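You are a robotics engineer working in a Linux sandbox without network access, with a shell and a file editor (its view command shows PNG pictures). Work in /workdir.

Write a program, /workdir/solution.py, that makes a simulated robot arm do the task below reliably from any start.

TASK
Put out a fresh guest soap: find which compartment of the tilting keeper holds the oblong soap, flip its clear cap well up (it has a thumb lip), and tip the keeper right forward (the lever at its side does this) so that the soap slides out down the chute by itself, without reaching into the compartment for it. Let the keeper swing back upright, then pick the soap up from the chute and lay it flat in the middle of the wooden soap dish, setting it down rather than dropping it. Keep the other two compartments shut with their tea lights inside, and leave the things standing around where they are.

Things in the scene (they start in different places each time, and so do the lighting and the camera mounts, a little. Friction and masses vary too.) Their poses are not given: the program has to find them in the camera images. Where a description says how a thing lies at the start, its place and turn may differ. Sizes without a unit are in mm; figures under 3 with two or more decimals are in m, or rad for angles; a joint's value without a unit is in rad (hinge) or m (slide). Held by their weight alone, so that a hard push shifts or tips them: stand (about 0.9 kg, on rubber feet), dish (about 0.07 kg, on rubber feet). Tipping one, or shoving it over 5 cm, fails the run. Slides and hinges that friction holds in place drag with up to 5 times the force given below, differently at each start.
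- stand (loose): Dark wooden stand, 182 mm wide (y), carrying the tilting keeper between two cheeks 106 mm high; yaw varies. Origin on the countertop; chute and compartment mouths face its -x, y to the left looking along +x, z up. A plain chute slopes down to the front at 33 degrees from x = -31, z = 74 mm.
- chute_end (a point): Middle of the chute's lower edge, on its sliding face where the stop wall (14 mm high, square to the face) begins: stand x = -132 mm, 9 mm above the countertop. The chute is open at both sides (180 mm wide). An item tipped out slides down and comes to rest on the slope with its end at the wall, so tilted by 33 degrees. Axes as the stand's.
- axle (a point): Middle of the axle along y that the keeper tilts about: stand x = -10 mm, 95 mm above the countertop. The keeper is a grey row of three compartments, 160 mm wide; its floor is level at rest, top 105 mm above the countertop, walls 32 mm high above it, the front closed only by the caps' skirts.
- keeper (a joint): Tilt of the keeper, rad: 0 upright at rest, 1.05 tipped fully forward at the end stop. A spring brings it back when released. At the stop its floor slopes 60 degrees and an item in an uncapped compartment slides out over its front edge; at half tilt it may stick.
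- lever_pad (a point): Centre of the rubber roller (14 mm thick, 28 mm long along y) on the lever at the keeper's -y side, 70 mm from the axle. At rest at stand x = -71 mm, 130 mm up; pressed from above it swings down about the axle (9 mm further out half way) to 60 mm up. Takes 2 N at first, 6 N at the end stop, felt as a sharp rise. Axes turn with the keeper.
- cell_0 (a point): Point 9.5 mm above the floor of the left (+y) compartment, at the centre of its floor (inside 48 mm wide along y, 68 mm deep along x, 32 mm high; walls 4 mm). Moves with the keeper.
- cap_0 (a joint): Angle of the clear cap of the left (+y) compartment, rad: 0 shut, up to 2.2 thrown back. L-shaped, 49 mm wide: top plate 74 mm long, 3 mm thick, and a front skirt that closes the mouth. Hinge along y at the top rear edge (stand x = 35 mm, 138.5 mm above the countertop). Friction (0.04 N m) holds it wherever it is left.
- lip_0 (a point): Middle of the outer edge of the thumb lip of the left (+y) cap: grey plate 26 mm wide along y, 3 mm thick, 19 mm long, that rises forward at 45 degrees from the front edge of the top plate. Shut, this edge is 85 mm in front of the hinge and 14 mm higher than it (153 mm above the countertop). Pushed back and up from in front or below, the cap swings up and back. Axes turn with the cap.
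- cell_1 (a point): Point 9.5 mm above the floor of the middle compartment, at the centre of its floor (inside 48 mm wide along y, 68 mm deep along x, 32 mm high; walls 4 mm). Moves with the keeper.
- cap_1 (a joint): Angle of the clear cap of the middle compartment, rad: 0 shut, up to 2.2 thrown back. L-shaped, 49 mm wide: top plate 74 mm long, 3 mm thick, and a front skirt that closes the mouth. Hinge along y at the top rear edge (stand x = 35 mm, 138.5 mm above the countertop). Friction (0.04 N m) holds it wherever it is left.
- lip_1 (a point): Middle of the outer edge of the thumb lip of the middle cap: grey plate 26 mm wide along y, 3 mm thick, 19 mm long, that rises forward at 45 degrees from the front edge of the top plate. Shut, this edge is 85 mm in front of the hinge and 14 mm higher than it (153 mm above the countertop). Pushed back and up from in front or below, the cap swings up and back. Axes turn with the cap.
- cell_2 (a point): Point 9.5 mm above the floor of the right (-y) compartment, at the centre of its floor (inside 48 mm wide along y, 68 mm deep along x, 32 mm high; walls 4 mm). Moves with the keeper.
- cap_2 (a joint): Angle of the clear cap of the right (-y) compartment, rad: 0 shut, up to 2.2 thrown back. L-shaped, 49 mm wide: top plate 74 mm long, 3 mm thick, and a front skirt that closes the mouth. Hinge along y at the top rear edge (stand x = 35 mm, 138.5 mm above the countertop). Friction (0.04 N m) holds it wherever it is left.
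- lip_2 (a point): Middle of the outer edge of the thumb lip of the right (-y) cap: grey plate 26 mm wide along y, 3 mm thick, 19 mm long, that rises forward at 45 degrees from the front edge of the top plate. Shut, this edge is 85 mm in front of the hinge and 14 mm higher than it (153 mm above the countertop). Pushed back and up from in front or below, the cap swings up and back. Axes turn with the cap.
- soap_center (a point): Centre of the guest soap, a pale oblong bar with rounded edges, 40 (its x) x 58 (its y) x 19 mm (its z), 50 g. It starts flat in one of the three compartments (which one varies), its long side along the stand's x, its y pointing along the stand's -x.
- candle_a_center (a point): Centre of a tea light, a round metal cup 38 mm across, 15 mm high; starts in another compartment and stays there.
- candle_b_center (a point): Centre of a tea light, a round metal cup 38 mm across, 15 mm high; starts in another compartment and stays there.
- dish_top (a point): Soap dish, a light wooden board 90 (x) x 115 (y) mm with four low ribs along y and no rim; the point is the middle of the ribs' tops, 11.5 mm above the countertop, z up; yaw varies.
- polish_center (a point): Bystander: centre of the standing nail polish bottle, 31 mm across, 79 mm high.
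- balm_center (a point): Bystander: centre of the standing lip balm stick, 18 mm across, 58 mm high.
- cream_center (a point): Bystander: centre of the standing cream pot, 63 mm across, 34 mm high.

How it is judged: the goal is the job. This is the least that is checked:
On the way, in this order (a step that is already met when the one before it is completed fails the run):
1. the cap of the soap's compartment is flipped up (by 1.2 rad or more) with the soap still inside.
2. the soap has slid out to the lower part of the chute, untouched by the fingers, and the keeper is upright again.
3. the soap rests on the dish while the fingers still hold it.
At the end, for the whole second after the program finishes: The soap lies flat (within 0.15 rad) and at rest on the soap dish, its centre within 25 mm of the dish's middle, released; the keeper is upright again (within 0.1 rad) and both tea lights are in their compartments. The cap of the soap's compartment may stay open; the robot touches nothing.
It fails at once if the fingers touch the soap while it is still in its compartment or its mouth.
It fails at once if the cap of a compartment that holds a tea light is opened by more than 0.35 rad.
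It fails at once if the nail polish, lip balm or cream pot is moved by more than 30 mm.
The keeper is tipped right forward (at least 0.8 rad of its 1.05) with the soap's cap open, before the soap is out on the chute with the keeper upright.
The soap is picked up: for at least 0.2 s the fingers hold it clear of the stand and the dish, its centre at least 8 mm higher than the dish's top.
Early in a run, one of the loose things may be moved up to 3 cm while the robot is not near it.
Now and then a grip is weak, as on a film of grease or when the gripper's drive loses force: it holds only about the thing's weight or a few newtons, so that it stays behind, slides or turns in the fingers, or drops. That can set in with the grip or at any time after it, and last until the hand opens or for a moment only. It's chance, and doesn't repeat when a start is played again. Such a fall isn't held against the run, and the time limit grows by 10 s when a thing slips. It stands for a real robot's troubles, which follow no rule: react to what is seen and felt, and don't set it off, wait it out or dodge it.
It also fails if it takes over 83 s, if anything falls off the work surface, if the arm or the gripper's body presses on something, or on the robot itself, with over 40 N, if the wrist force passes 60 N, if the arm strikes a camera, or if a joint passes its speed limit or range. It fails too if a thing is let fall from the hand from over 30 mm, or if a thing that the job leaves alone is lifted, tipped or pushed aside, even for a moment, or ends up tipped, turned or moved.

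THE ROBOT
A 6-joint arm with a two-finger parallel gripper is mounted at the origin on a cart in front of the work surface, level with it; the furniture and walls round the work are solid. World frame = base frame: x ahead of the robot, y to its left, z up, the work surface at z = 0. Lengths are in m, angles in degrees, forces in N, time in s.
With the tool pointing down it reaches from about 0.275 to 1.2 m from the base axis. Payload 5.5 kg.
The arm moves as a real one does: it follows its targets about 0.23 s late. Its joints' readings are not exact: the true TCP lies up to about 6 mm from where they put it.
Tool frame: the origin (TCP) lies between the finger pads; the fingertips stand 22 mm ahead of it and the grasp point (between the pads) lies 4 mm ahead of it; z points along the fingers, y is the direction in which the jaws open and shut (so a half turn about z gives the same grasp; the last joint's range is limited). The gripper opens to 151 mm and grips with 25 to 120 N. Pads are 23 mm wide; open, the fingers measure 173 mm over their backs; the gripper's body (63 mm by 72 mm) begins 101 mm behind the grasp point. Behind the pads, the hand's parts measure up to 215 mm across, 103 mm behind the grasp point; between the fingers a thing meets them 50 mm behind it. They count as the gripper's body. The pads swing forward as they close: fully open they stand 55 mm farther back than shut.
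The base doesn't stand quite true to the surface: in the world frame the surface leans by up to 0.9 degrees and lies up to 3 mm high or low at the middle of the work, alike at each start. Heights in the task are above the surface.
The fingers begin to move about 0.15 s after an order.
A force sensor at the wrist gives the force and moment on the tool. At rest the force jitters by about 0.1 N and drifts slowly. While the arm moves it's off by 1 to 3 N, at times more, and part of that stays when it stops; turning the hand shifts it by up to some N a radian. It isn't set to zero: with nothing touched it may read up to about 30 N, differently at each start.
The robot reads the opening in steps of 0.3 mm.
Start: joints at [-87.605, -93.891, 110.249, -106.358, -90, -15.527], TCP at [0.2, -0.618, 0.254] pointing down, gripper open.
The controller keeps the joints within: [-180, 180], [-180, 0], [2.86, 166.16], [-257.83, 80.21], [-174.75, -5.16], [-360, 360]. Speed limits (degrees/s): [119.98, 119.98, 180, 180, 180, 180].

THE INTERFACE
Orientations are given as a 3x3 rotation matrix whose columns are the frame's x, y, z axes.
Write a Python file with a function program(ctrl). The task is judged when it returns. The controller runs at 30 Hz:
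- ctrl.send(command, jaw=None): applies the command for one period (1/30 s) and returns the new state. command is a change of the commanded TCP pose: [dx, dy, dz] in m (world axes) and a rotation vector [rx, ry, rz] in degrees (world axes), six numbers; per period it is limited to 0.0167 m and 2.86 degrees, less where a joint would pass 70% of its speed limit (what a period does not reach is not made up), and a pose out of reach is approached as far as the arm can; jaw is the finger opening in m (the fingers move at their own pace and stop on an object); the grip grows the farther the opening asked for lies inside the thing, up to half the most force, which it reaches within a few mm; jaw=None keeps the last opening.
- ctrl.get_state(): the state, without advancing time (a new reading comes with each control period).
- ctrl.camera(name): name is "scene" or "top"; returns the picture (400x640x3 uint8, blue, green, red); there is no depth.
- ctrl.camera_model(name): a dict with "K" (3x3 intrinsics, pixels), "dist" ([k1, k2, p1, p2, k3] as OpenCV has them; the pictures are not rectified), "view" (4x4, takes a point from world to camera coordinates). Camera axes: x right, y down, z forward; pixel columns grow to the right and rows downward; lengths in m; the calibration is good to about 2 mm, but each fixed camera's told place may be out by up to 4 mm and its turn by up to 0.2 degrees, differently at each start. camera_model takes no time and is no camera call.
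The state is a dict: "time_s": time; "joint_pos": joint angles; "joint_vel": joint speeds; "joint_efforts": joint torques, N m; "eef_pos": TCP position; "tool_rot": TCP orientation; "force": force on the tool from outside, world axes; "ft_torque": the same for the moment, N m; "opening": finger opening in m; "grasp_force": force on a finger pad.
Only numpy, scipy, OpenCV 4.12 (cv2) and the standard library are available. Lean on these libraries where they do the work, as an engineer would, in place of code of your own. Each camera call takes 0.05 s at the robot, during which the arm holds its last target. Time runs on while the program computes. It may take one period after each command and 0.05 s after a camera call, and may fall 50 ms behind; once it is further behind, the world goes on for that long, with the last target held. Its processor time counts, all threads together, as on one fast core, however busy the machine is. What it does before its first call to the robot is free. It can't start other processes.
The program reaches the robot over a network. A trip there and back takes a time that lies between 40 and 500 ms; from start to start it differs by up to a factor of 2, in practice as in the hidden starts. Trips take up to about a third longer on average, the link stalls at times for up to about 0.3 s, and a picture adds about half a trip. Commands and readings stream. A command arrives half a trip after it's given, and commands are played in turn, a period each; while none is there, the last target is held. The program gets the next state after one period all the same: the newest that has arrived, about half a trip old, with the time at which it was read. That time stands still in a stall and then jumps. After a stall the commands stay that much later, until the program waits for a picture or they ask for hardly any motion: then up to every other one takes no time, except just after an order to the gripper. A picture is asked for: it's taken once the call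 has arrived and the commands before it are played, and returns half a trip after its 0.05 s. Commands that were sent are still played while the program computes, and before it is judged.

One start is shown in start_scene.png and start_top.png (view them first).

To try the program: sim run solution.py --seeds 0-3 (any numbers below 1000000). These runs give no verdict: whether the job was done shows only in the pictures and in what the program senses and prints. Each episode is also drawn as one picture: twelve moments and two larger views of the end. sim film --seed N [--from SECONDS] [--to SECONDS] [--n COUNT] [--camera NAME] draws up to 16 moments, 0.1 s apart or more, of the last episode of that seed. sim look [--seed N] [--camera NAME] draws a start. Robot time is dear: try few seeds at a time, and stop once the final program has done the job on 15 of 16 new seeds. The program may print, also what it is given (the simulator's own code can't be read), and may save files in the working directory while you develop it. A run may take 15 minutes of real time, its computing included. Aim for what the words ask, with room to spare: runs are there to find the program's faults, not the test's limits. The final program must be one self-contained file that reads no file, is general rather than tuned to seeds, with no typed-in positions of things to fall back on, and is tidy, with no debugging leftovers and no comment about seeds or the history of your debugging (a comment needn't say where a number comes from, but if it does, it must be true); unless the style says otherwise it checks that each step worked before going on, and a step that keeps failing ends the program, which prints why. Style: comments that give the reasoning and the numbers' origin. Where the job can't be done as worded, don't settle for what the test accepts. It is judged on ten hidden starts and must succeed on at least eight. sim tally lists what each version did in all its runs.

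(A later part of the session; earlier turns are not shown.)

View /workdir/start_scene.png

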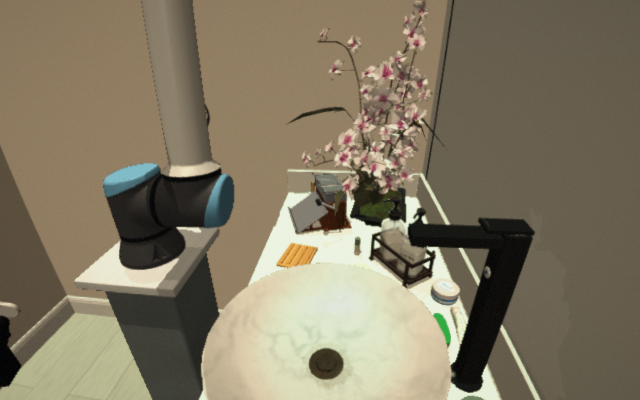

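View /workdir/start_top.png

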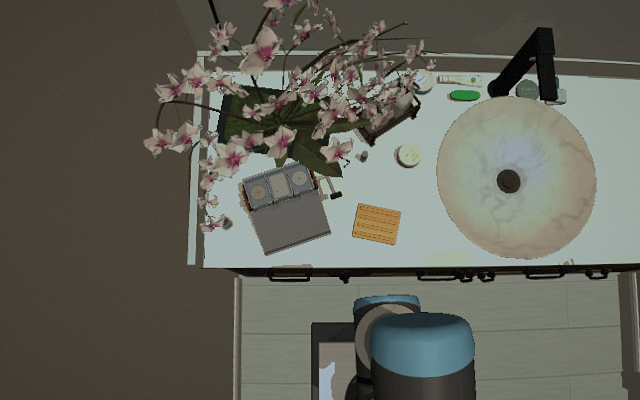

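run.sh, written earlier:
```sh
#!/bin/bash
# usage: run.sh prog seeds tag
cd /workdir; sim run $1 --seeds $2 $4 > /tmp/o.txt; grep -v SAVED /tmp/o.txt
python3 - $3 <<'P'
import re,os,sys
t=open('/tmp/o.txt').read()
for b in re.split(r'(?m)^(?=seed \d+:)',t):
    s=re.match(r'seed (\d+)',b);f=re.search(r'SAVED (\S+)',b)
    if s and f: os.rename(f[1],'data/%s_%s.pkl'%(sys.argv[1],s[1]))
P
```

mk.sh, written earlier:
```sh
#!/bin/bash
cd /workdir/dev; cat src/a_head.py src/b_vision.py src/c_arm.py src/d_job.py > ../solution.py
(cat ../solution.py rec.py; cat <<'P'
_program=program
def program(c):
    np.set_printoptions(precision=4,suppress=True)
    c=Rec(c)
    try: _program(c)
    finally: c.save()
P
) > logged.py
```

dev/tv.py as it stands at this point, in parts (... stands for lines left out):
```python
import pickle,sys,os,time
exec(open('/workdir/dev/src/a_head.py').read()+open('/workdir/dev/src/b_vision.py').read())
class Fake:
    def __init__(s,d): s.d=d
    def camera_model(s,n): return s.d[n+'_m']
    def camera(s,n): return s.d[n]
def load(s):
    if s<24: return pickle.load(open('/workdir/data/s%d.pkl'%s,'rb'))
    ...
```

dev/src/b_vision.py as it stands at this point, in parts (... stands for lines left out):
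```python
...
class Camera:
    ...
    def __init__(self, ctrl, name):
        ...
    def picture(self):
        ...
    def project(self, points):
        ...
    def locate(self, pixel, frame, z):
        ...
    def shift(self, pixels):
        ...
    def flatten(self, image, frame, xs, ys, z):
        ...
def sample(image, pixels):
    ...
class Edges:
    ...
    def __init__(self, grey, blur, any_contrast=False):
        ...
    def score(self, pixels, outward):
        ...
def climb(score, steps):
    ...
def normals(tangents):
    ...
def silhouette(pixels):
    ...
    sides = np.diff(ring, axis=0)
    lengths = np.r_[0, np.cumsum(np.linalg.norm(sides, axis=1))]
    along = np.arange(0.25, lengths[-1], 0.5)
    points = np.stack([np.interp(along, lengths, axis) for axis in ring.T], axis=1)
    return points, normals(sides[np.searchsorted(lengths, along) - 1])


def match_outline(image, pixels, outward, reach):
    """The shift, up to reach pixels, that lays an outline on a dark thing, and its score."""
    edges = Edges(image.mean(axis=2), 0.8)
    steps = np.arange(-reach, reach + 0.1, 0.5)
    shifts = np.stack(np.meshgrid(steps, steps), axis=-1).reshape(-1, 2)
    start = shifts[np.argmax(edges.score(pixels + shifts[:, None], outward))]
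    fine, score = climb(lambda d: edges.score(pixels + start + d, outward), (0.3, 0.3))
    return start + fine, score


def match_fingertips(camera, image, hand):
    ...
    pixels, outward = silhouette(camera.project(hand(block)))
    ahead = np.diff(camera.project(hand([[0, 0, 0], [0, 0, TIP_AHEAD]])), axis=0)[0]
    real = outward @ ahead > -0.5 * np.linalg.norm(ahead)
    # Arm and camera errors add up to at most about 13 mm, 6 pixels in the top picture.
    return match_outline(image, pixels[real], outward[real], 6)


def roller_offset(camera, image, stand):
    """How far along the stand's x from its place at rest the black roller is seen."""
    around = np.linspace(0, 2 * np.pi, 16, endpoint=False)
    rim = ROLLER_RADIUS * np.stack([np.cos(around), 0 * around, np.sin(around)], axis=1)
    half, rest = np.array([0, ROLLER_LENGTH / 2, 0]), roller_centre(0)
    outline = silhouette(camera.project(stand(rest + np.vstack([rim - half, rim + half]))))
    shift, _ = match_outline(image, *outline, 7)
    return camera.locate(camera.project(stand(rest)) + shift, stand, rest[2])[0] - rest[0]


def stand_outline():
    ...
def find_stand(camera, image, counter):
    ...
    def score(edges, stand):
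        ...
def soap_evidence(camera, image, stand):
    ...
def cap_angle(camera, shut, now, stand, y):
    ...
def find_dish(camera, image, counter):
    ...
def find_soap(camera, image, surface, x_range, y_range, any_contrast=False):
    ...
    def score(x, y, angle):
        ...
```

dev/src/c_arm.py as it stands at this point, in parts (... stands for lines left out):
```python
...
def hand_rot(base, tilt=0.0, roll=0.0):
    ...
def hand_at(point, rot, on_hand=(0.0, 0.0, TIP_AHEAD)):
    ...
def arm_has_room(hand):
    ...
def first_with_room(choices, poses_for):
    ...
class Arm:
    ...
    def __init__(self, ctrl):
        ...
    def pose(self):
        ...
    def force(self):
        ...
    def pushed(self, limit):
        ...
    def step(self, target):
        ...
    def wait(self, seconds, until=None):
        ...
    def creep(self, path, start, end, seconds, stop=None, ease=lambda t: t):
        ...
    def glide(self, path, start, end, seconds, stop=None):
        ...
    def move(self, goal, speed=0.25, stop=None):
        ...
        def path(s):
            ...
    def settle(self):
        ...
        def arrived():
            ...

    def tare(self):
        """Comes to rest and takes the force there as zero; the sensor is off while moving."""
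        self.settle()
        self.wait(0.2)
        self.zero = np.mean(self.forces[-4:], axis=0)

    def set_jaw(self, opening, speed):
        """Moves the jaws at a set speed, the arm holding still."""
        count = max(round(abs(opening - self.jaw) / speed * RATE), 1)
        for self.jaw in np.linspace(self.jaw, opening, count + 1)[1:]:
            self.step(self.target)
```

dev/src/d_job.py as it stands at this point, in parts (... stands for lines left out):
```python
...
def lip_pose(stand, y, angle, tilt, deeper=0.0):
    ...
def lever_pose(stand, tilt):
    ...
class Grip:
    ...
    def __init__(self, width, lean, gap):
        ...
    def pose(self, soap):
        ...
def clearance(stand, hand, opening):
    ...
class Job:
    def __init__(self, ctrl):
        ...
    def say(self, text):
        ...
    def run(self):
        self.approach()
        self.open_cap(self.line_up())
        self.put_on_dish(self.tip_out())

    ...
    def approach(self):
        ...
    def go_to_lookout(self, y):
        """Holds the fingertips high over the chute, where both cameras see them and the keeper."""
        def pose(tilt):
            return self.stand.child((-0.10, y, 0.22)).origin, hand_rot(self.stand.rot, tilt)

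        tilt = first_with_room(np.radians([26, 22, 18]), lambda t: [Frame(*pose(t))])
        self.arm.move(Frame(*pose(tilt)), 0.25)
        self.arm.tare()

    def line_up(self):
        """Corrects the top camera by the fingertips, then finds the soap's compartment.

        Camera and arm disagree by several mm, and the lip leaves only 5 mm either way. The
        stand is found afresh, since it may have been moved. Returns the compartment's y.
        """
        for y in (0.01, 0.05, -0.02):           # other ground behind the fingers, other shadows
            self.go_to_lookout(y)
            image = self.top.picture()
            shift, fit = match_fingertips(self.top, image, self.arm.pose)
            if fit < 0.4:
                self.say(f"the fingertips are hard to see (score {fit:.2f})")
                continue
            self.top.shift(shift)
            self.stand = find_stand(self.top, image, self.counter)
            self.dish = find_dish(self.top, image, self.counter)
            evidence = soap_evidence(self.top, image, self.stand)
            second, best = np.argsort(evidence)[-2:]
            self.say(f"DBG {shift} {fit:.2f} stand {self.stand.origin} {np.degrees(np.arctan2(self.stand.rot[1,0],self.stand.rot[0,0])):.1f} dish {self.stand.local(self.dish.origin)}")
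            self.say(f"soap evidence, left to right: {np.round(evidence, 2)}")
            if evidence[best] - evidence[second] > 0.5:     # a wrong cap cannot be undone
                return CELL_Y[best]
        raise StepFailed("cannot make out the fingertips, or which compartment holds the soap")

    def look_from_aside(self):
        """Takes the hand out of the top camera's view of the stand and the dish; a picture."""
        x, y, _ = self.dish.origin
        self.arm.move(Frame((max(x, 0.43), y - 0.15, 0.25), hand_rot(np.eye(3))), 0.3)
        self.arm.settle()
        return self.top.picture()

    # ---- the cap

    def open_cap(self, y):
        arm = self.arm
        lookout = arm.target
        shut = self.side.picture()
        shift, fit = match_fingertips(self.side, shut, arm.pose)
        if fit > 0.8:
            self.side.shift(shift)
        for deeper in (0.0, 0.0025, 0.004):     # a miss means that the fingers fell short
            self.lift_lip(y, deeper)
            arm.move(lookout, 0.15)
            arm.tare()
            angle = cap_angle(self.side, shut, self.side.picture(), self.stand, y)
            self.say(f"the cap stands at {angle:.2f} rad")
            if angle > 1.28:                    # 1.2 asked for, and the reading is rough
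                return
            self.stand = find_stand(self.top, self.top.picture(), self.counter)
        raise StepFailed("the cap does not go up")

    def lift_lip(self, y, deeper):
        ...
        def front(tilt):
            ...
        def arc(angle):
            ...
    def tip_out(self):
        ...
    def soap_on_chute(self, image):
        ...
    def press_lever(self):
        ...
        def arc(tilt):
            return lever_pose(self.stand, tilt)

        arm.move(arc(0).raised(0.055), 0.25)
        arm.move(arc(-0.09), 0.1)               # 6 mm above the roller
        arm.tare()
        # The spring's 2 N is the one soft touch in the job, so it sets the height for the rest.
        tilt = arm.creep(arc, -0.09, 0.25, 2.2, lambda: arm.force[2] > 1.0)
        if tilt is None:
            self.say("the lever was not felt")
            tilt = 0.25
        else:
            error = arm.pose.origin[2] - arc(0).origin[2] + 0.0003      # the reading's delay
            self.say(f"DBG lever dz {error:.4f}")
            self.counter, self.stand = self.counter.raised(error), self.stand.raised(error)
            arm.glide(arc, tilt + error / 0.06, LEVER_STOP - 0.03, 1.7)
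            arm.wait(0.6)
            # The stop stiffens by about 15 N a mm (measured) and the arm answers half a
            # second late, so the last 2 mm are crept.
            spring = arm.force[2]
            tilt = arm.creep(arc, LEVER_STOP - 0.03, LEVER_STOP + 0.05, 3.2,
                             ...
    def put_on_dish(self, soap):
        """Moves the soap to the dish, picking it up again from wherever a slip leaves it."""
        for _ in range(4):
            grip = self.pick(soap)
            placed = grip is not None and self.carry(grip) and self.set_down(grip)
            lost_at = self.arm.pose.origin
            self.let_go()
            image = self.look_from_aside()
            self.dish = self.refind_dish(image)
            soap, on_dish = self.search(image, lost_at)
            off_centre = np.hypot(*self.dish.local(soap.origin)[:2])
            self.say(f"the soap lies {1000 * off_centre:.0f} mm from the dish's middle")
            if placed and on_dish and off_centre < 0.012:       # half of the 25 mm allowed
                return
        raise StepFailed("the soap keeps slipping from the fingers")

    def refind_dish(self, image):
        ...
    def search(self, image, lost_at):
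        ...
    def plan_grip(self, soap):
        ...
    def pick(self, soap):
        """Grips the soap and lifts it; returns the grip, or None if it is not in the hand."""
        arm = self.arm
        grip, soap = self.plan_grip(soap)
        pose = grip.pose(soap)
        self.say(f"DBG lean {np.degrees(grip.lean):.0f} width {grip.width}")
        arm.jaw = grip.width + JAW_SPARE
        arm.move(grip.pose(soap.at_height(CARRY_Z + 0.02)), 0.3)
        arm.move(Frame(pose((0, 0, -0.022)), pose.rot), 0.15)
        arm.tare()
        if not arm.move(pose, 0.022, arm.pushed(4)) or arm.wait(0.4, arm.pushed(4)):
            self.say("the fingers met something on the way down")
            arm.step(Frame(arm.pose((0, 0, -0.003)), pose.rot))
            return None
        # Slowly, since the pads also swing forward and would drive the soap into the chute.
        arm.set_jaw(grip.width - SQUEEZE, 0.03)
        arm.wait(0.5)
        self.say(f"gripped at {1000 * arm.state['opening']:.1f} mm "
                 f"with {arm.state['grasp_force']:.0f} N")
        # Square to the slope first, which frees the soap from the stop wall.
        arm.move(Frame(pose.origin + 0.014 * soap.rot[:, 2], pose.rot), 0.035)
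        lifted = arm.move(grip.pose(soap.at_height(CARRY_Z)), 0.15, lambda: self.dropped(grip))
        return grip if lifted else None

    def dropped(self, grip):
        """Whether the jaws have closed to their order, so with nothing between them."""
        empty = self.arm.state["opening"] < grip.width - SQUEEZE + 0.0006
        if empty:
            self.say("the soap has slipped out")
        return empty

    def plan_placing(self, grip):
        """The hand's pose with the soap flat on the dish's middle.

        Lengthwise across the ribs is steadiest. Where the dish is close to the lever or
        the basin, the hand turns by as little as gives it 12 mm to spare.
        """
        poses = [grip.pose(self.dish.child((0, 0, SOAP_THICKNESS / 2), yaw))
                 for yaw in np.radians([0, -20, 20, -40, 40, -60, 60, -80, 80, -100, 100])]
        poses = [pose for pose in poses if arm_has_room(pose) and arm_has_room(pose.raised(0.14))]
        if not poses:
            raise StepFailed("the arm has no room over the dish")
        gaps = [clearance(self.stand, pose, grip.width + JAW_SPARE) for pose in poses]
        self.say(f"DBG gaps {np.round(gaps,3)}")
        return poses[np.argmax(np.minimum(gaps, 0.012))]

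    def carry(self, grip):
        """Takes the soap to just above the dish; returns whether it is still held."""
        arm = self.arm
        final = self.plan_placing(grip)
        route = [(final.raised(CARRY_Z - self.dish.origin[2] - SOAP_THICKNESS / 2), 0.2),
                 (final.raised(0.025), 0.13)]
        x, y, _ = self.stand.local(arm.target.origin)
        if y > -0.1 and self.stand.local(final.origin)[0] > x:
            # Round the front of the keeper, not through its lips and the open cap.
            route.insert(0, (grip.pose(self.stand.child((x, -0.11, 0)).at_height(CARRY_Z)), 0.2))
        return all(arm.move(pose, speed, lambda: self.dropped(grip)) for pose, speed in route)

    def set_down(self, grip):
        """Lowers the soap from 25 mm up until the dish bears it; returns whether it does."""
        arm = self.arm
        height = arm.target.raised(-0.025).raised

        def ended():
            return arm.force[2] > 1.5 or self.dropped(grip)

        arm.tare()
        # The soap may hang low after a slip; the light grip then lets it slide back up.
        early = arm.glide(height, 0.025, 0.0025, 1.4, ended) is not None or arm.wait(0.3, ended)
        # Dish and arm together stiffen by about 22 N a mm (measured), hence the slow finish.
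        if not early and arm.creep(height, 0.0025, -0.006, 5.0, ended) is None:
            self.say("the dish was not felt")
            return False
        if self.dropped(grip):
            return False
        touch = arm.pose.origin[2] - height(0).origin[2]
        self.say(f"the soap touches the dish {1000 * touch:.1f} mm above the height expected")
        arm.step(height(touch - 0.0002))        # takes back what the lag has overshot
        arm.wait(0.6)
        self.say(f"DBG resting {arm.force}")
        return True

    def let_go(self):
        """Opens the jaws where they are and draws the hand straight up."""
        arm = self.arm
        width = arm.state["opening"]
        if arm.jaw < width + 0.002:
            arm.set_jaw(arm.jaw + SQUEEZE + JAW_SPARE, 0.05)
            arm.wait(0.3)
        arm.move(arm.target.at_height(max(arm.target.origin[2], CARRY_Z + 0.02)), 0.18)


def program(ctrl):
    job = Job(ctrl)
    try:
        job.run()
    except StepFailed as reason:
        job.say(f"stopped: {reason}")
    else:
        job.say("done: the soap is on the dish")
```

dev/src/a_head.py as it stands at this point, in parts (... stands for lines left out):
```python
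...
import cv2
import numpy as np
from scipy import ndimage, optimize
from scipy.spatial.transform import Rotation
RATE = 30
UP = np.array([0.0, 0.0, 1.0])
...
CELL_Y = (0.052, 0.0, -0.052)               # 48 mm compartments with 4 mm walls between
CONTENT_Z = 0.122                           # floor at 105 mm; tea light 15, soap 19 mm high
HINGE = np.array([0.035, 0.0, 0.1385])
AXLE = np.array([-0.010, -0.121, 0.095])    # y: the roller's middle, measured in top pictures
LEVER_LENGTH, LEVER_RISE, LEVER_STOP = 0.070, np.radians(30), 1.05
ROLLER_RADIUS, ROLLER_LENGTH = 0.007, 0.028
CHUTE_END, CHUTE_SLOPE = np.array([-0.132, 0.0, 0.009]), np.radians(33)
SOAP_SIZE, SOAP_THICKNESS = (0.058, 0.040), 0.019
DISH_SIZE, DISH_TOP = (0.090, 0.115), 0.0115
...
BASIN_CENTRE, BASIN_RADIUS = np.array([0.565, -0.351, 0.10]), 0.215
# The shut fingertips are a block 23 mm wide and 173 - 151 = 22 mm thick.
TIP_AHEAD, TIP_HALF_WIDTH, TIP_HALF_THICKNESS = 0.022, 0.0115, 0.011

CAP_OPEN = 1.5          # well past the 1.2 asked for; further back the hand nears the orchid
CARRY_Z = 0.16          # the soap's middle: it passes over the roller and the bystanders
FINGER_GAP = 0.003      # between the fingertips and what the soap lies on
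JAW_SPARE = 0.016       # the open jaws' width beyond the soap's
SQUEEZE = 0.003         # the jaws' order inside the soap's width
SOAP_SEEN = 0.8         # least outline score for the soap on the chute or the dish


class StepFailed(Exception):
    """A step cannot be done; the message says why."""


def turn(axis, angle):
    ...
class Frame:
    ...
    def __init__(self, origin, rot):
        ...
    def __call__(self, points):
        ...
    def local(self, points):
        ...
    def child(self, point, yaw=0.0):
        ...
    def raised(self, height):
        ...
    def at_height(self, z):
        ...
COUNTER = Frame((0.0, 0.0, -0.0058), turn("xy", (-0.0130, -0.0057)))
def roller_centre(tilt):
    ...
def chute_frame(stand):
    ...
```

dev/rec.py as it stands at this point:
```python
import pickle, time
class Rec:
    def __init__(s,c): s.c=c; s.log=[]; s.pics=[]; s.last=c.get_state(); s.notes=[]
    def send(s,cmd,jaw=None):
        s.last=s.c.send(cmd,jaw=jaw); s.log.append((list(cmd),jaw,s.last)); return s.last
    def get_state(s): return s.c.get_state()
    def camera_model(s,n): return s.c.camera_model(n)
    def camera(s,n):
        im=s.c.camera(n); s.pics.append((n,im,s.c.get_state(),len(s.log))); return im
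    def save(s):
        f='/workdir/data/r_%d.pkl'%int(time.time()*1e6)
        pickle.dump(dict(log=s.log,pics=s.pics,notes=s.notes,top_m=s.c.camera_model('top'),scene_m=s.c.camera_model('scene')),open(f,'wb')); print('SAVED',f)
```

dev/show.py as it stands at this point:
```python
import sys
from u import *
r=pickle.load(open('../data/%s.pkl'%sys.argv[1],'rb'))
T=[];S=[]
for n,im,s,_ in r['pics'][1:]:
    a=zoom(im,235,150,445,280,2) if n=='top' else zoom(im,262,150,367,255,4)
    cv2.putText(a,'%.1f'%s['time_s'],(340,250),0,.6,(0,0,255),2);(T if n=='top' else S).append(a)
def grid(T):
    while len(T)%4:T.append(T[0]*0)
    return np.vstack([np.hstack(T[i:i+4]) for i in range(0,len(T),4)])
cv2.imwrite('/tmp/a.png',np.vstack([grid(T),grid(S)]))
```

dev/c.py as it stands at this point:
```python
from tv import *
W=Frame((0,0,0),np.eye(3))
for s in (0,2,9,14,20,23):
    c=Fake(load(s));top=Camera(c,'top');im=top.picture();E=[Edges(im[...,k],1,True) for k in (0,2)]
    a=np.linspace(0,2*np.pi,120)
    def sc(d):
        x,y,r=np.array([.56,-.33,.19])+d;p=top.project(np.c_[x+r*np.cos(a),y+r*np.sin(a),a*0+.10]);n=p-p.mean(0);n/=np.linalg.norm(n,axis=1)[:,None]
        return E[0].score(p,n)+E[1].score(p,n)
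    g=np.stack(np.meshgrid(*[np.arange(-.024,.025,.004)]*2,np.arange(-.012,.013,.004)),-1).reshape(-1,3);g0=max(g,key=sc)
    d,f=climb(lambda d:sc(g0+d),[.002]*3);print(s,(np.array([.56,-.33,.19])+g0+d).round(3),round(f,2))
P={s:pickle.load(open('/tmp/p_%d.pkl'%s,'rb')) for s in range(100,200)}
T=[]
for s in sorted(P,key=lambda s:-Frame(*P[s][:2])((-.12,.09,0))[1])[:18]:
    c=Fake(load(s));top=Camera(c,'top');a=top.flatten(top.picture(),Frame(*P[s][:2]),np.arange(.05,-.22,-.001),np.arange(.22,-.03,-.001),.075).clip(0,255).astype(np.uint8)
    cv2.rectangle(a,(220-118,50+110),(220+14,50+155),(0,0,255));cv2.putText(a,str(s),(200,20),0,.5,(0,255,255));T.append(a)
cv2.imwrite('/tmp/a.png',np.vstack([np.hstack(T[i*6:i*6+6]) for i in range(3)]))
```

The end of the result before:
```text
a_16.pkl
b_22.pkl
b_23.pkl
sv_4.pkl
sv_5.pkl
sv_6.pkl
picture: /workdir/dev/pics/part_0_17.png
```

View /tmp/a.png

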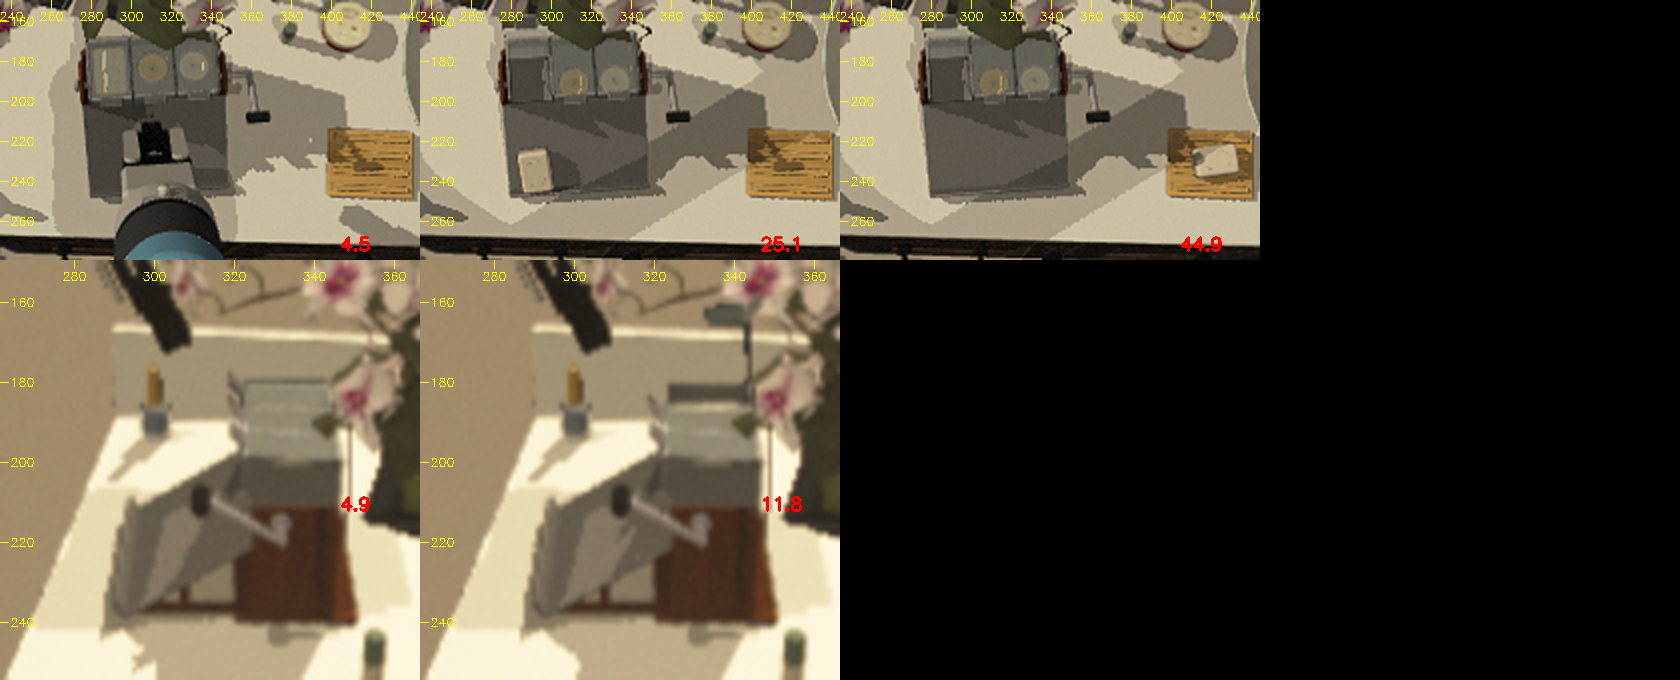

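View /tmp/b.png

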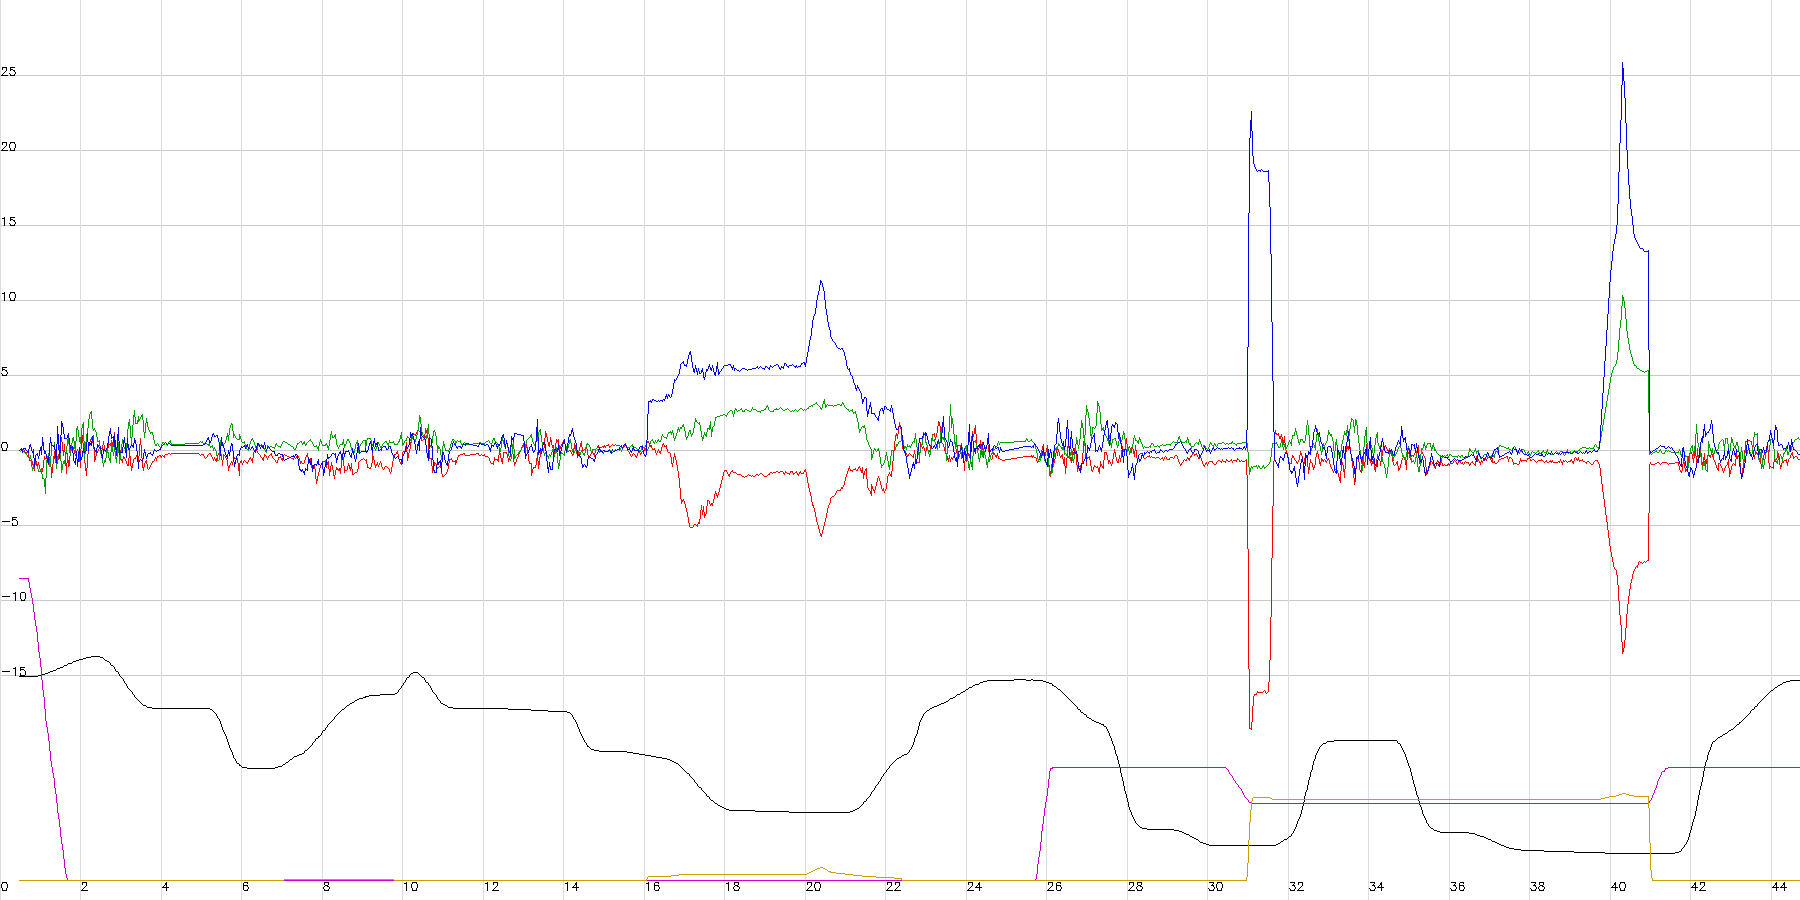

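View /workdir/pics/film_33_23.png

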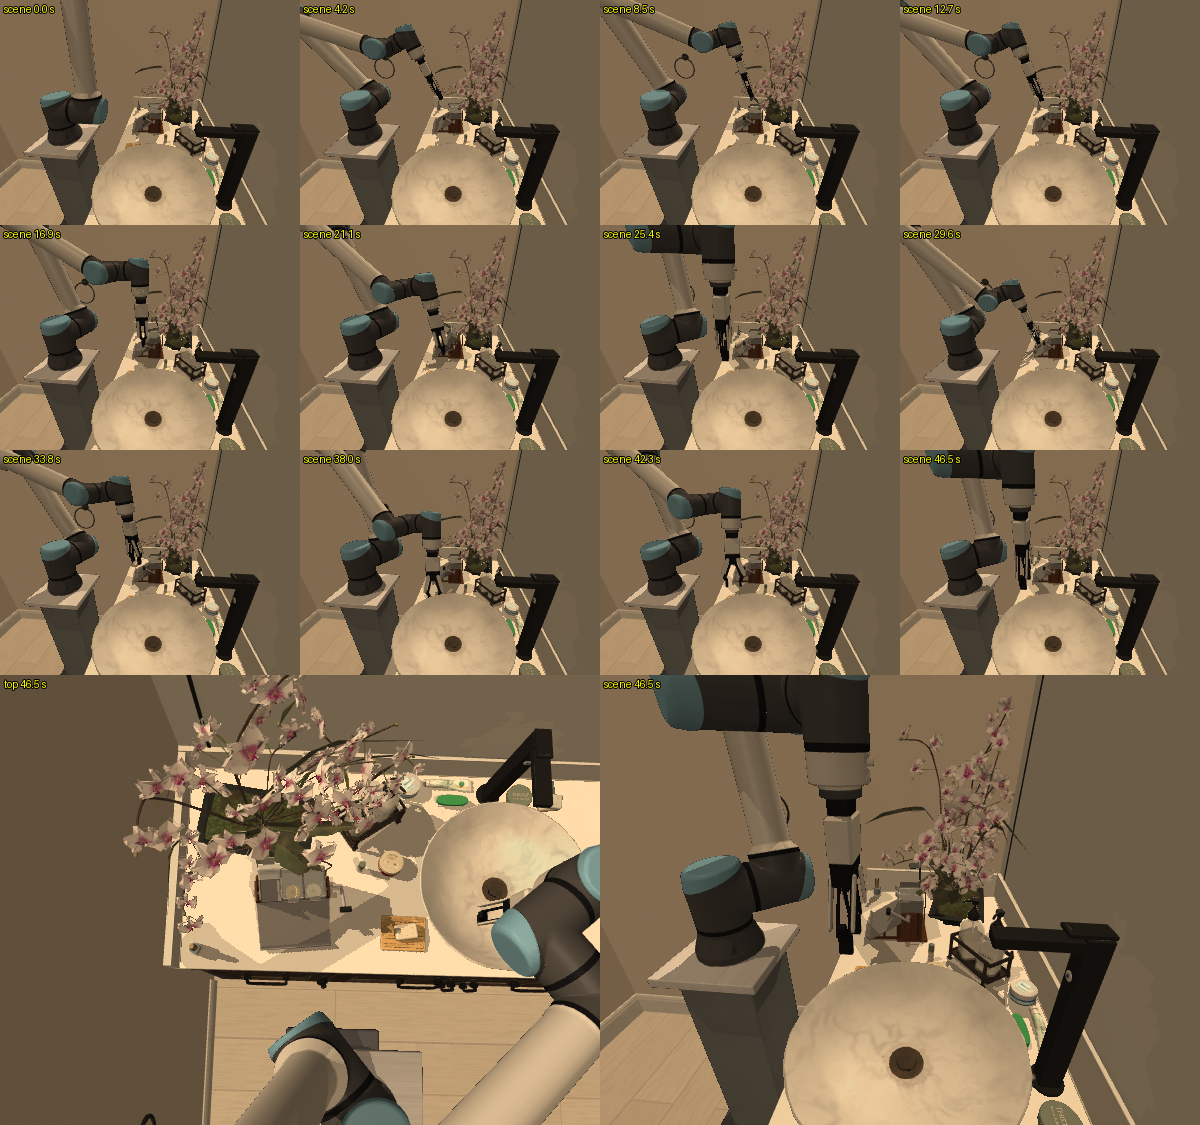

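```bash
cd /workdir/dev; python3 - <<'E'
def sub(f,a,b):
    t=open(f).read();assert t.count(a)==1,(f,a,t.count(a));open(f,'w').write(t.replace(a,b))
def between(f,a,b,new):
    t=open(f).read();i=t.index(a);j=t.index(b,i);open(f,'w').write(t[:i]+new+t[j:])
V,A,J,H='src/b_vision.py','src/c_arm.py','src/d_job.py','src/a_head.py'
between(V,'def match_outline','def roller_offset','''def match_outline(image, pixels, outward, sides, reach):
    """The shift, up to reach pixels, that lays an outline on a dark thing, and its score.

    sides are masks of the outline's points. The geometric mean of their scores is taken, so
    that strong edges on some sides cannot make up for none on another.
    """
    edges = Edges(image.mean(axis=2), 0.8)

    def score(shift):
        by_side = [edges.score(pixels[side] + shift[..., None, :], outward[side]) for side in sides]
        return np.prod(by_side, axis=0) ** (1 / len(sides))

    steps = np.arange(-reach, reach + 0.1, 0.5)
    shifts = np.stack(np.meshgrid(steps, steps), axis=-1).reshape(-1, 2)
    start = shifts[np.argmax(score(shifts))]
    fine, fit = climb(lambda d: score(start + d), (0.3, 0.3))
    return start + fine, fit


def match_fingertips(camera, image, hand):
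    """How many pixels from their reported place the shut, black fingertips are seen."""
    # The fingers are straight for their last 30 mm (measured); the block's rear is no edge.
    block = np.array([[x, y, z] for x in (-TIP_HALF_WIDTH, TIP_HALF_WIDTH)
                      for y in (-TIP_HALF_THICKNESS, TIP_HALF_THICKNESS)
                      for z in (TIP_AHEAD - 0.030, TIP_AHEAD)])
    pixels, outward = silhouette(camera.project(hand(block)))
    across = normals(np.diff(camera.project(hand([[0, 0, 0], [0, 0, TIP_AHEAD]])), axis=0)[0])
    ahead = np.array([-across[1], across[0]])
    sides = [outward @ direction > 0.7 for direction in (across, -across, ahead)]
    # The camera's 4 mm and 0.2 degrees come to 4 pixels; the arm's error adds a little.
    return match_outline(image, pixels, outward, sides, 5)


''')
between(V,'    outline = silhouette(camera.project(stand(rest','    return camera.locate','''    pixels, outward = silhouette(camera.project(stand(rest + np.vstack([rim - half, rim + half]))))
    shift, _ = match_outline(image, pixels, outward, [outward[:, 1] > 0, outward[:, 1] <= 0], 7)
''')
between(A,'    def set_jaw','\n\n\n' ,'''    def set_jaw(self, opening, seconds, draw_back=0.0):
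        """Moves the jaws steadily, while the hand draws back this far along its fingers."""
        first, start = self.jaw, self.target

        def path(s):
            self.jaw = first + s * (opening - first)
            return Frame(start((0, 0, -s * draw_back)), start.rot)

        self.creep(path, 0, 1, seconds)''')
between(J,'    def line_up','    def look_from_aside','''    def line_up(self):
        """Corrects the top camera by the fingertips; returns a picture from the lookout.

        Camera and arm disagree by several mm, and the lip leaves only 5 mm either way. A
        shadow could mislead one picture, so two from different places have to agree.
        """
        shifts = []
        for y in (-0.01, 0.02, 0.05, 0.035, 0.005):
            self.go_to_lookout(y)
            image = self.top.picture()
            shift, fit = match_fingertips(self.top, image, self.arm.pose)
            self.say(f"DBG tips {shift} {fit:.2f}")
            if fit < 0.35:
                continue
            for other in shifts:
                if np.linalg.norm(shift - other) < 1.2:         # pixels, of about 2.2 mm
                    self.top.shift((shift + other) / 2)
                    return image
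            shifts.append(shift)
        raise StepFailed("the fingertips cannot be made out in the top picture")

    def choose_compartment(self, image):
        """The y of the soap's compartment. The things are found afresh: they may have moved."""
        for _ in range(3):
            self.stand = find_stand(self.top, image, self.counter)
            self.dish = find_dish(self.top, image, self.counter)
            evidence = soap_evidence(self.top, image, self.stand)
            self.say(f"DBG stand {self.stand.origin} {np.degrees(np.arctan2(self.stand.rot[1,0],self.stand.rot[0,0])):.1f} dish {self.stand.local(self.dish.origin)}")
            self.say(f"soap evidence, left to right: {np.round(evidence, 2)}")
            second, best = np.argsort(evidence)[-2:]
            if evidence[best] - evidence[second] > 0.5:         # a wrong cap cannot be undone
                return CELL_Y[best]
            image = self.top.picture()
        raise StepFailed("cannot tell which compartment holds the soap")

''')
sub(J,'self.open_cap(self.line_up())','self.open_cap(self.choose_compartment(self.line_up()))')
sub(J,'''        self.arm.move(Frame(*pose(tilt)), 0.25)
        self.arm.tare()''','''        self.arm.move(Frame(*pose(tilt)), 0.25)
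        self.arm.settle()''')
sub(J,'''        lookout = arm.target
''','''        lookout = arm.target
        arm.tare()
''')
between(J,'        # Slowly, since the pads also','        self.say(f"gripped','''        # The pads swing forward as they squeeze; drawing back keeps the soap from being
        # driven into what it lies on.
        arm.set_jaw(grip.width + 0.001, 0.4)
        arm.set_jaw(grip.width - FIRM_SQUEEZE, 0.4, draw_back=0.001)
        arm.wait(0.5)
''')
between(J,'    def dropped','    def plan_placing','''    def dropped(self):
        """Whether the jaws have closed to their order and feel nothing between them."""
        state = self.arm.state
        return state["opening"] < self.arm.jaw + 0.0007 and state["grasp_force"] < 1.0

''')
t=open(J).read().replace('lambda: self.dropped(grip)','self.dropped');open(J,'w').write(t)
between(J,'    def set_down','def program','''    def set_down(self, grip):
        """Lowers the soap from 25 mm up and lets go; returns whether the dish bore it first."""
        arm = self.arm
        height = arm.target.raised(-0.025).raised

        def ended():
            return arm.force[2] > 1.5 or self.dropped()

        # The soap may hang low or askew after a slip. In a light grip it then slides back
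        # up, or turns flat, rather than being rammed into the dish.
        arm.settle()
        arm.set_jaw(grip.width - LIGHT_SQUEEZE, 0.1)
        arm.tare()
        early = arm.glide(height, 0.025, 0.0025, 1.4, ended) is not None or arm.wait(0.3, ended)
        # Dish and arm together stiffen by over 20 N a mm (measured), hence the slow finish.
        felt = early or arm.creep(height, 0.0025, -0.005, 5.0, ended) is not None
        rests = felt and not self.dropped()
        if rests:
            touch = arm.pose.origin[2] - height(0).origin[2]
            self.say(f"the soap touches the dish {1000 * touch:.1f} mm above the height expected")
            arm.step(height(touch))             # takes back what the lag has overshot
            arm.wait(0.6)
            self.say(f"DBG resting {arm.force} {arm.state['grasp_force']}")
        arm.set_jaw(grip.width + JAW_SPARE, 0.4)
        arm.wait(0.3)
        return rests


''')
sub(J,'''            lost_at = self.arm.pose.origin
            self.let_go()
''','''            if not placed:
                self.say("the soap was not set down; looking for it")
            lost_at = self.arm.pose.origin
            self.arm.move(self.arm.target.at_height(CARRY_Z + 0.02), 0.18)
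''')
sub(H,"SQUEEZE = 0.003         # the jaws' order inside the soap's width\n","FIRM_SQUEEZE, LIGHT_SQUEEZE = 0.0025, 0.0009    # jaw orders inside the soap; 14 N a mm measured\n")
sub(J,'LEVER_STOP - 0.03, 1.7','LEVER_STOP - 0.025, 1.7');sub(J,'LEVER_STOP - 0.03, LEVER_STOP + 0.05, 3.2','LEVER_STOP - 0.025, LEVER_STOP + 0.05, 3.0')
sub('rec.py',"len(s.log))); return im","len(s.log))); pickle.dump(dict(pics=s.pics[-1:],top_m=s.c.camera_model('top'),scene_m=s.c.camera_model('scene')),open('/workdir/data/tmp_%d_%d.pkl'%(s.id,len(s.pics)),'wb')); return im")
sub('rec.py',"s.notes=[]","s.notes=[]; s.id=int(time.time()*1e3)")
E
./mk.sh; cat > c.py <<'E'
from tv import *
for f in ('a_16','sv_4','sv_5','sv_6','b_22','b_23'):
  r=pickle.load(open('../data/%s.pkl'%f,'rb'))
  for n,im,s,_ in r['pics'][1:3]:
    c=Camera(Fake({**r,n:im}),n);sh,fit=match_fingertips(c,c.picture(),Frame(s['eef_pos'],s['tool_rot']));print(f,n,sh.round(2),round(fit,2))
T=[]
for f in ('a_16','b_22','b_23'):
  r=pickle.load(open('../data/%s.pkl'%f,'rb'));P=[p for p in r['pics'] if p[0]=='top'][-2:];c=Camera(Fake({**r,'top':P[0][1]}),'top');im0=c.picture();d=find_dish(c,im0,COUNTER);ch=chute_frame(find_stand(c,im0,COUNTER))
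  im=Camera(Fake({**r,'top':P[1][1]}),'top').picture();d2=find_dish(c,im,COUNTER);so,_=find_soap(c,im,d,(-.04,.04),(-.04,.04));print(d.local(d2.origin),d.local(so.origin))
  g=np.arange(.07,-.07,-.0004);s0,_=find_soap(c,im0,ch,(.018,.06),(-.085,.085))
  for i,fr,sz in ((im0,s0,SOAP_SIZE),(im0,d,DISH_SIZE),(im,d,DISH_SIZE),(im,so,SOAP_SIZE)):
    a=c.flatten(i,fr,g,g,0.).clip(0,255).astype(np.uint8);h=(np.array(sz[::-1])/2/.0004).astype(int);cv2.rectangle(a,tuple(175-h),tuple(175+h),(0,0,255));T.append(a)
cv2.imwrite('/tmp/a.png',np.vstack([np.hstack(T[i*4:i*4+4]) for i in range(3)]))
E
python3 c.py; ./run.sh dev/logged.py 17 c
```

View /tmp/a.png

```text
a_16 top [1.44 1.08] 1.03
a_16 scene [ 0.45 -1.42] 1.7
sv_4 top [-0.43  2.23] 0.92
sv_4 scene [-1.83 -1.6 ] 1.49
sv_5 top [-0.72  0.7 ] 1.01
sv_5 scene [-0.63 -1.64] 1.73
sv_6 top [ 0.52 -0.07] 0.65
sv_6 scene [-0.34 -1.35] 1.61
b_22 top [-0.18  0.64] 0.93
b_22 scene [-0.83 -0.93] 1.5
b_23 top [-0.03  0.02] 0.69
b_23 scene [-1.03 -1.55] 1.53
[ 2.15857626e-04 -2.55261759e-04 -7.89404254e-19] [0.00118396 0.000243   0.0095    ]
[-4.28822629e-05 -1.56934418e-04 -2.11116746e-19] [ 7.02961099e-05 -6.07374931e-03  9.50000000e-03]
[ 4.27051423e-10  5.71171101e-05 -1.48120668e-19] [ 0.00378266 -0.00497554  0.0095    ]
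seed 17: ran (47.88 s, 0.87 s of it while the program computed)
  peaks (forces smoothed over 0.04 s; joint_speed as a share of its limit): {'wrist_N': 13.57, 'joint_speed': 0.55}
  printed:
      4.1 s  DBG tips [-2.0602  1.8672] 0.55
      5.4 s  DBG tips [0.465  1.8432] 0.39
      6.8 s  DBG tips [-0.2958  1.775 ] 0.47
      6.8 s  DBG stand [ 0.535   0.1969 -0.0053] 6.9 dish [-0.0607 -0.1948  0.0115]
      6.8 s  soap evidence, left to right: [-0.92  0.85 -0.98]
     14.7 s  the cap stands at 1.52 rad
     19.1 s  DBG lever dz 0.0004
     23.1 s  lever stop felt at 7.5 N DBG 1.0658333333333334
     27.7 s  DBG roller 0.0001
     27.7 s  keeper upright: True; soap on the chute: score 1.23
     27.7 s  DBG stand [ 0.5332  0.1978 -0.005 ] soap [0.0327 0.     0.0095] [-0.    -0.    -0.165]
     27.7 s  DBG lean 13 width 0.04
     34.0 s  gripped at 38.3 mm with 33 N
     35.2 s  DBG gaps [ 0.001  0.007 -0.007  0.021 -0.007  0.033 -0.007  0.029 -0.007  0.017
     -0.007]
     42.2 s  the soap touches the dish 0.8 mm above the height expected
     42.9 s  DBG resting [-1.0462  0.1244  2.3364] 16.833942532539368
     46.1 s  DBG dish 1.53
     46.1 s  the soap lies 3 mm from the dish's middle
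     46.1 s  done: the soap is on the dish
seed 17 drawn, picture: /workdir/pics/film_34_17.png
1 run
```

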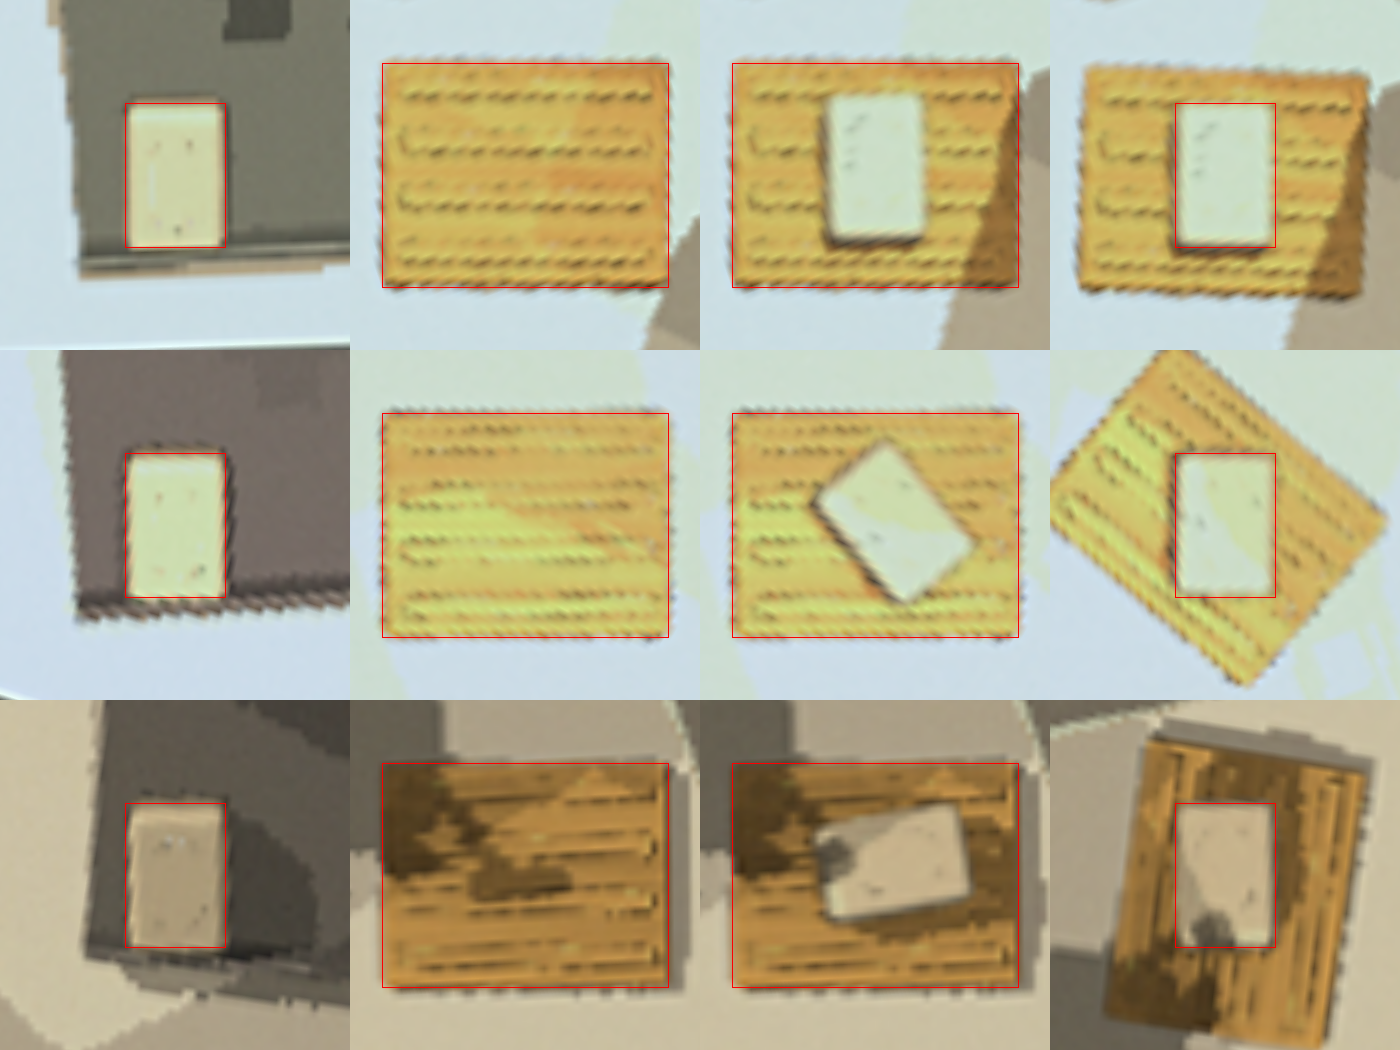

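```bash
cd /workdir/dev; cat > c.py <<'E'
from tv import *
T=[]
for f,k in (('c_17',1),('c_17',2),('c_17',3),('a_16',1),('sv_4',1),('sv_6',1),('b_22',1),('b_23',1)):
    r=pickle.load(open('../data/%s.pkl'%f,'rb'));n,im,s,_=r['pics'][k]
    c=Camera(Fake({**r,n:im}),n);im=c.picture();h=Frame(s['eef_pos'],s['tool_rot']);sh,fit=match_fingertips(c,im,h);p=c.project(h.origin).astype(int)-[25,12]
    a=cv2.resize((255*(im[p[1]:p[1]+55,p[0]:p[0]+50]/255)**.6).astype(np.uint8),None,fx=9,fy=9,interpolation=cv2.INTER_CUBIC)
    def L(P,col): cv2.polylines(a,[((c.project(h(np.array(P)/1e3))+sh-p+.5)*9).astype(np.int32)],False,col)
    L([(11.5,-11,-8),(11.5,-11,22),(11.5,11,22),(11.5,11,-8)],(0,0,255))
    for sg in (1,-1): L([(22,sg*15,-50),(22,sg*15,-120)],(0,255,0))
    T.append(a)
cv2.imwrite('/tmp/a.png',np.vstack([np.hstack(T[i*4:i*4+4]) for i in range(2)]))
E
python3 c.py
```

View /tmp/a.png

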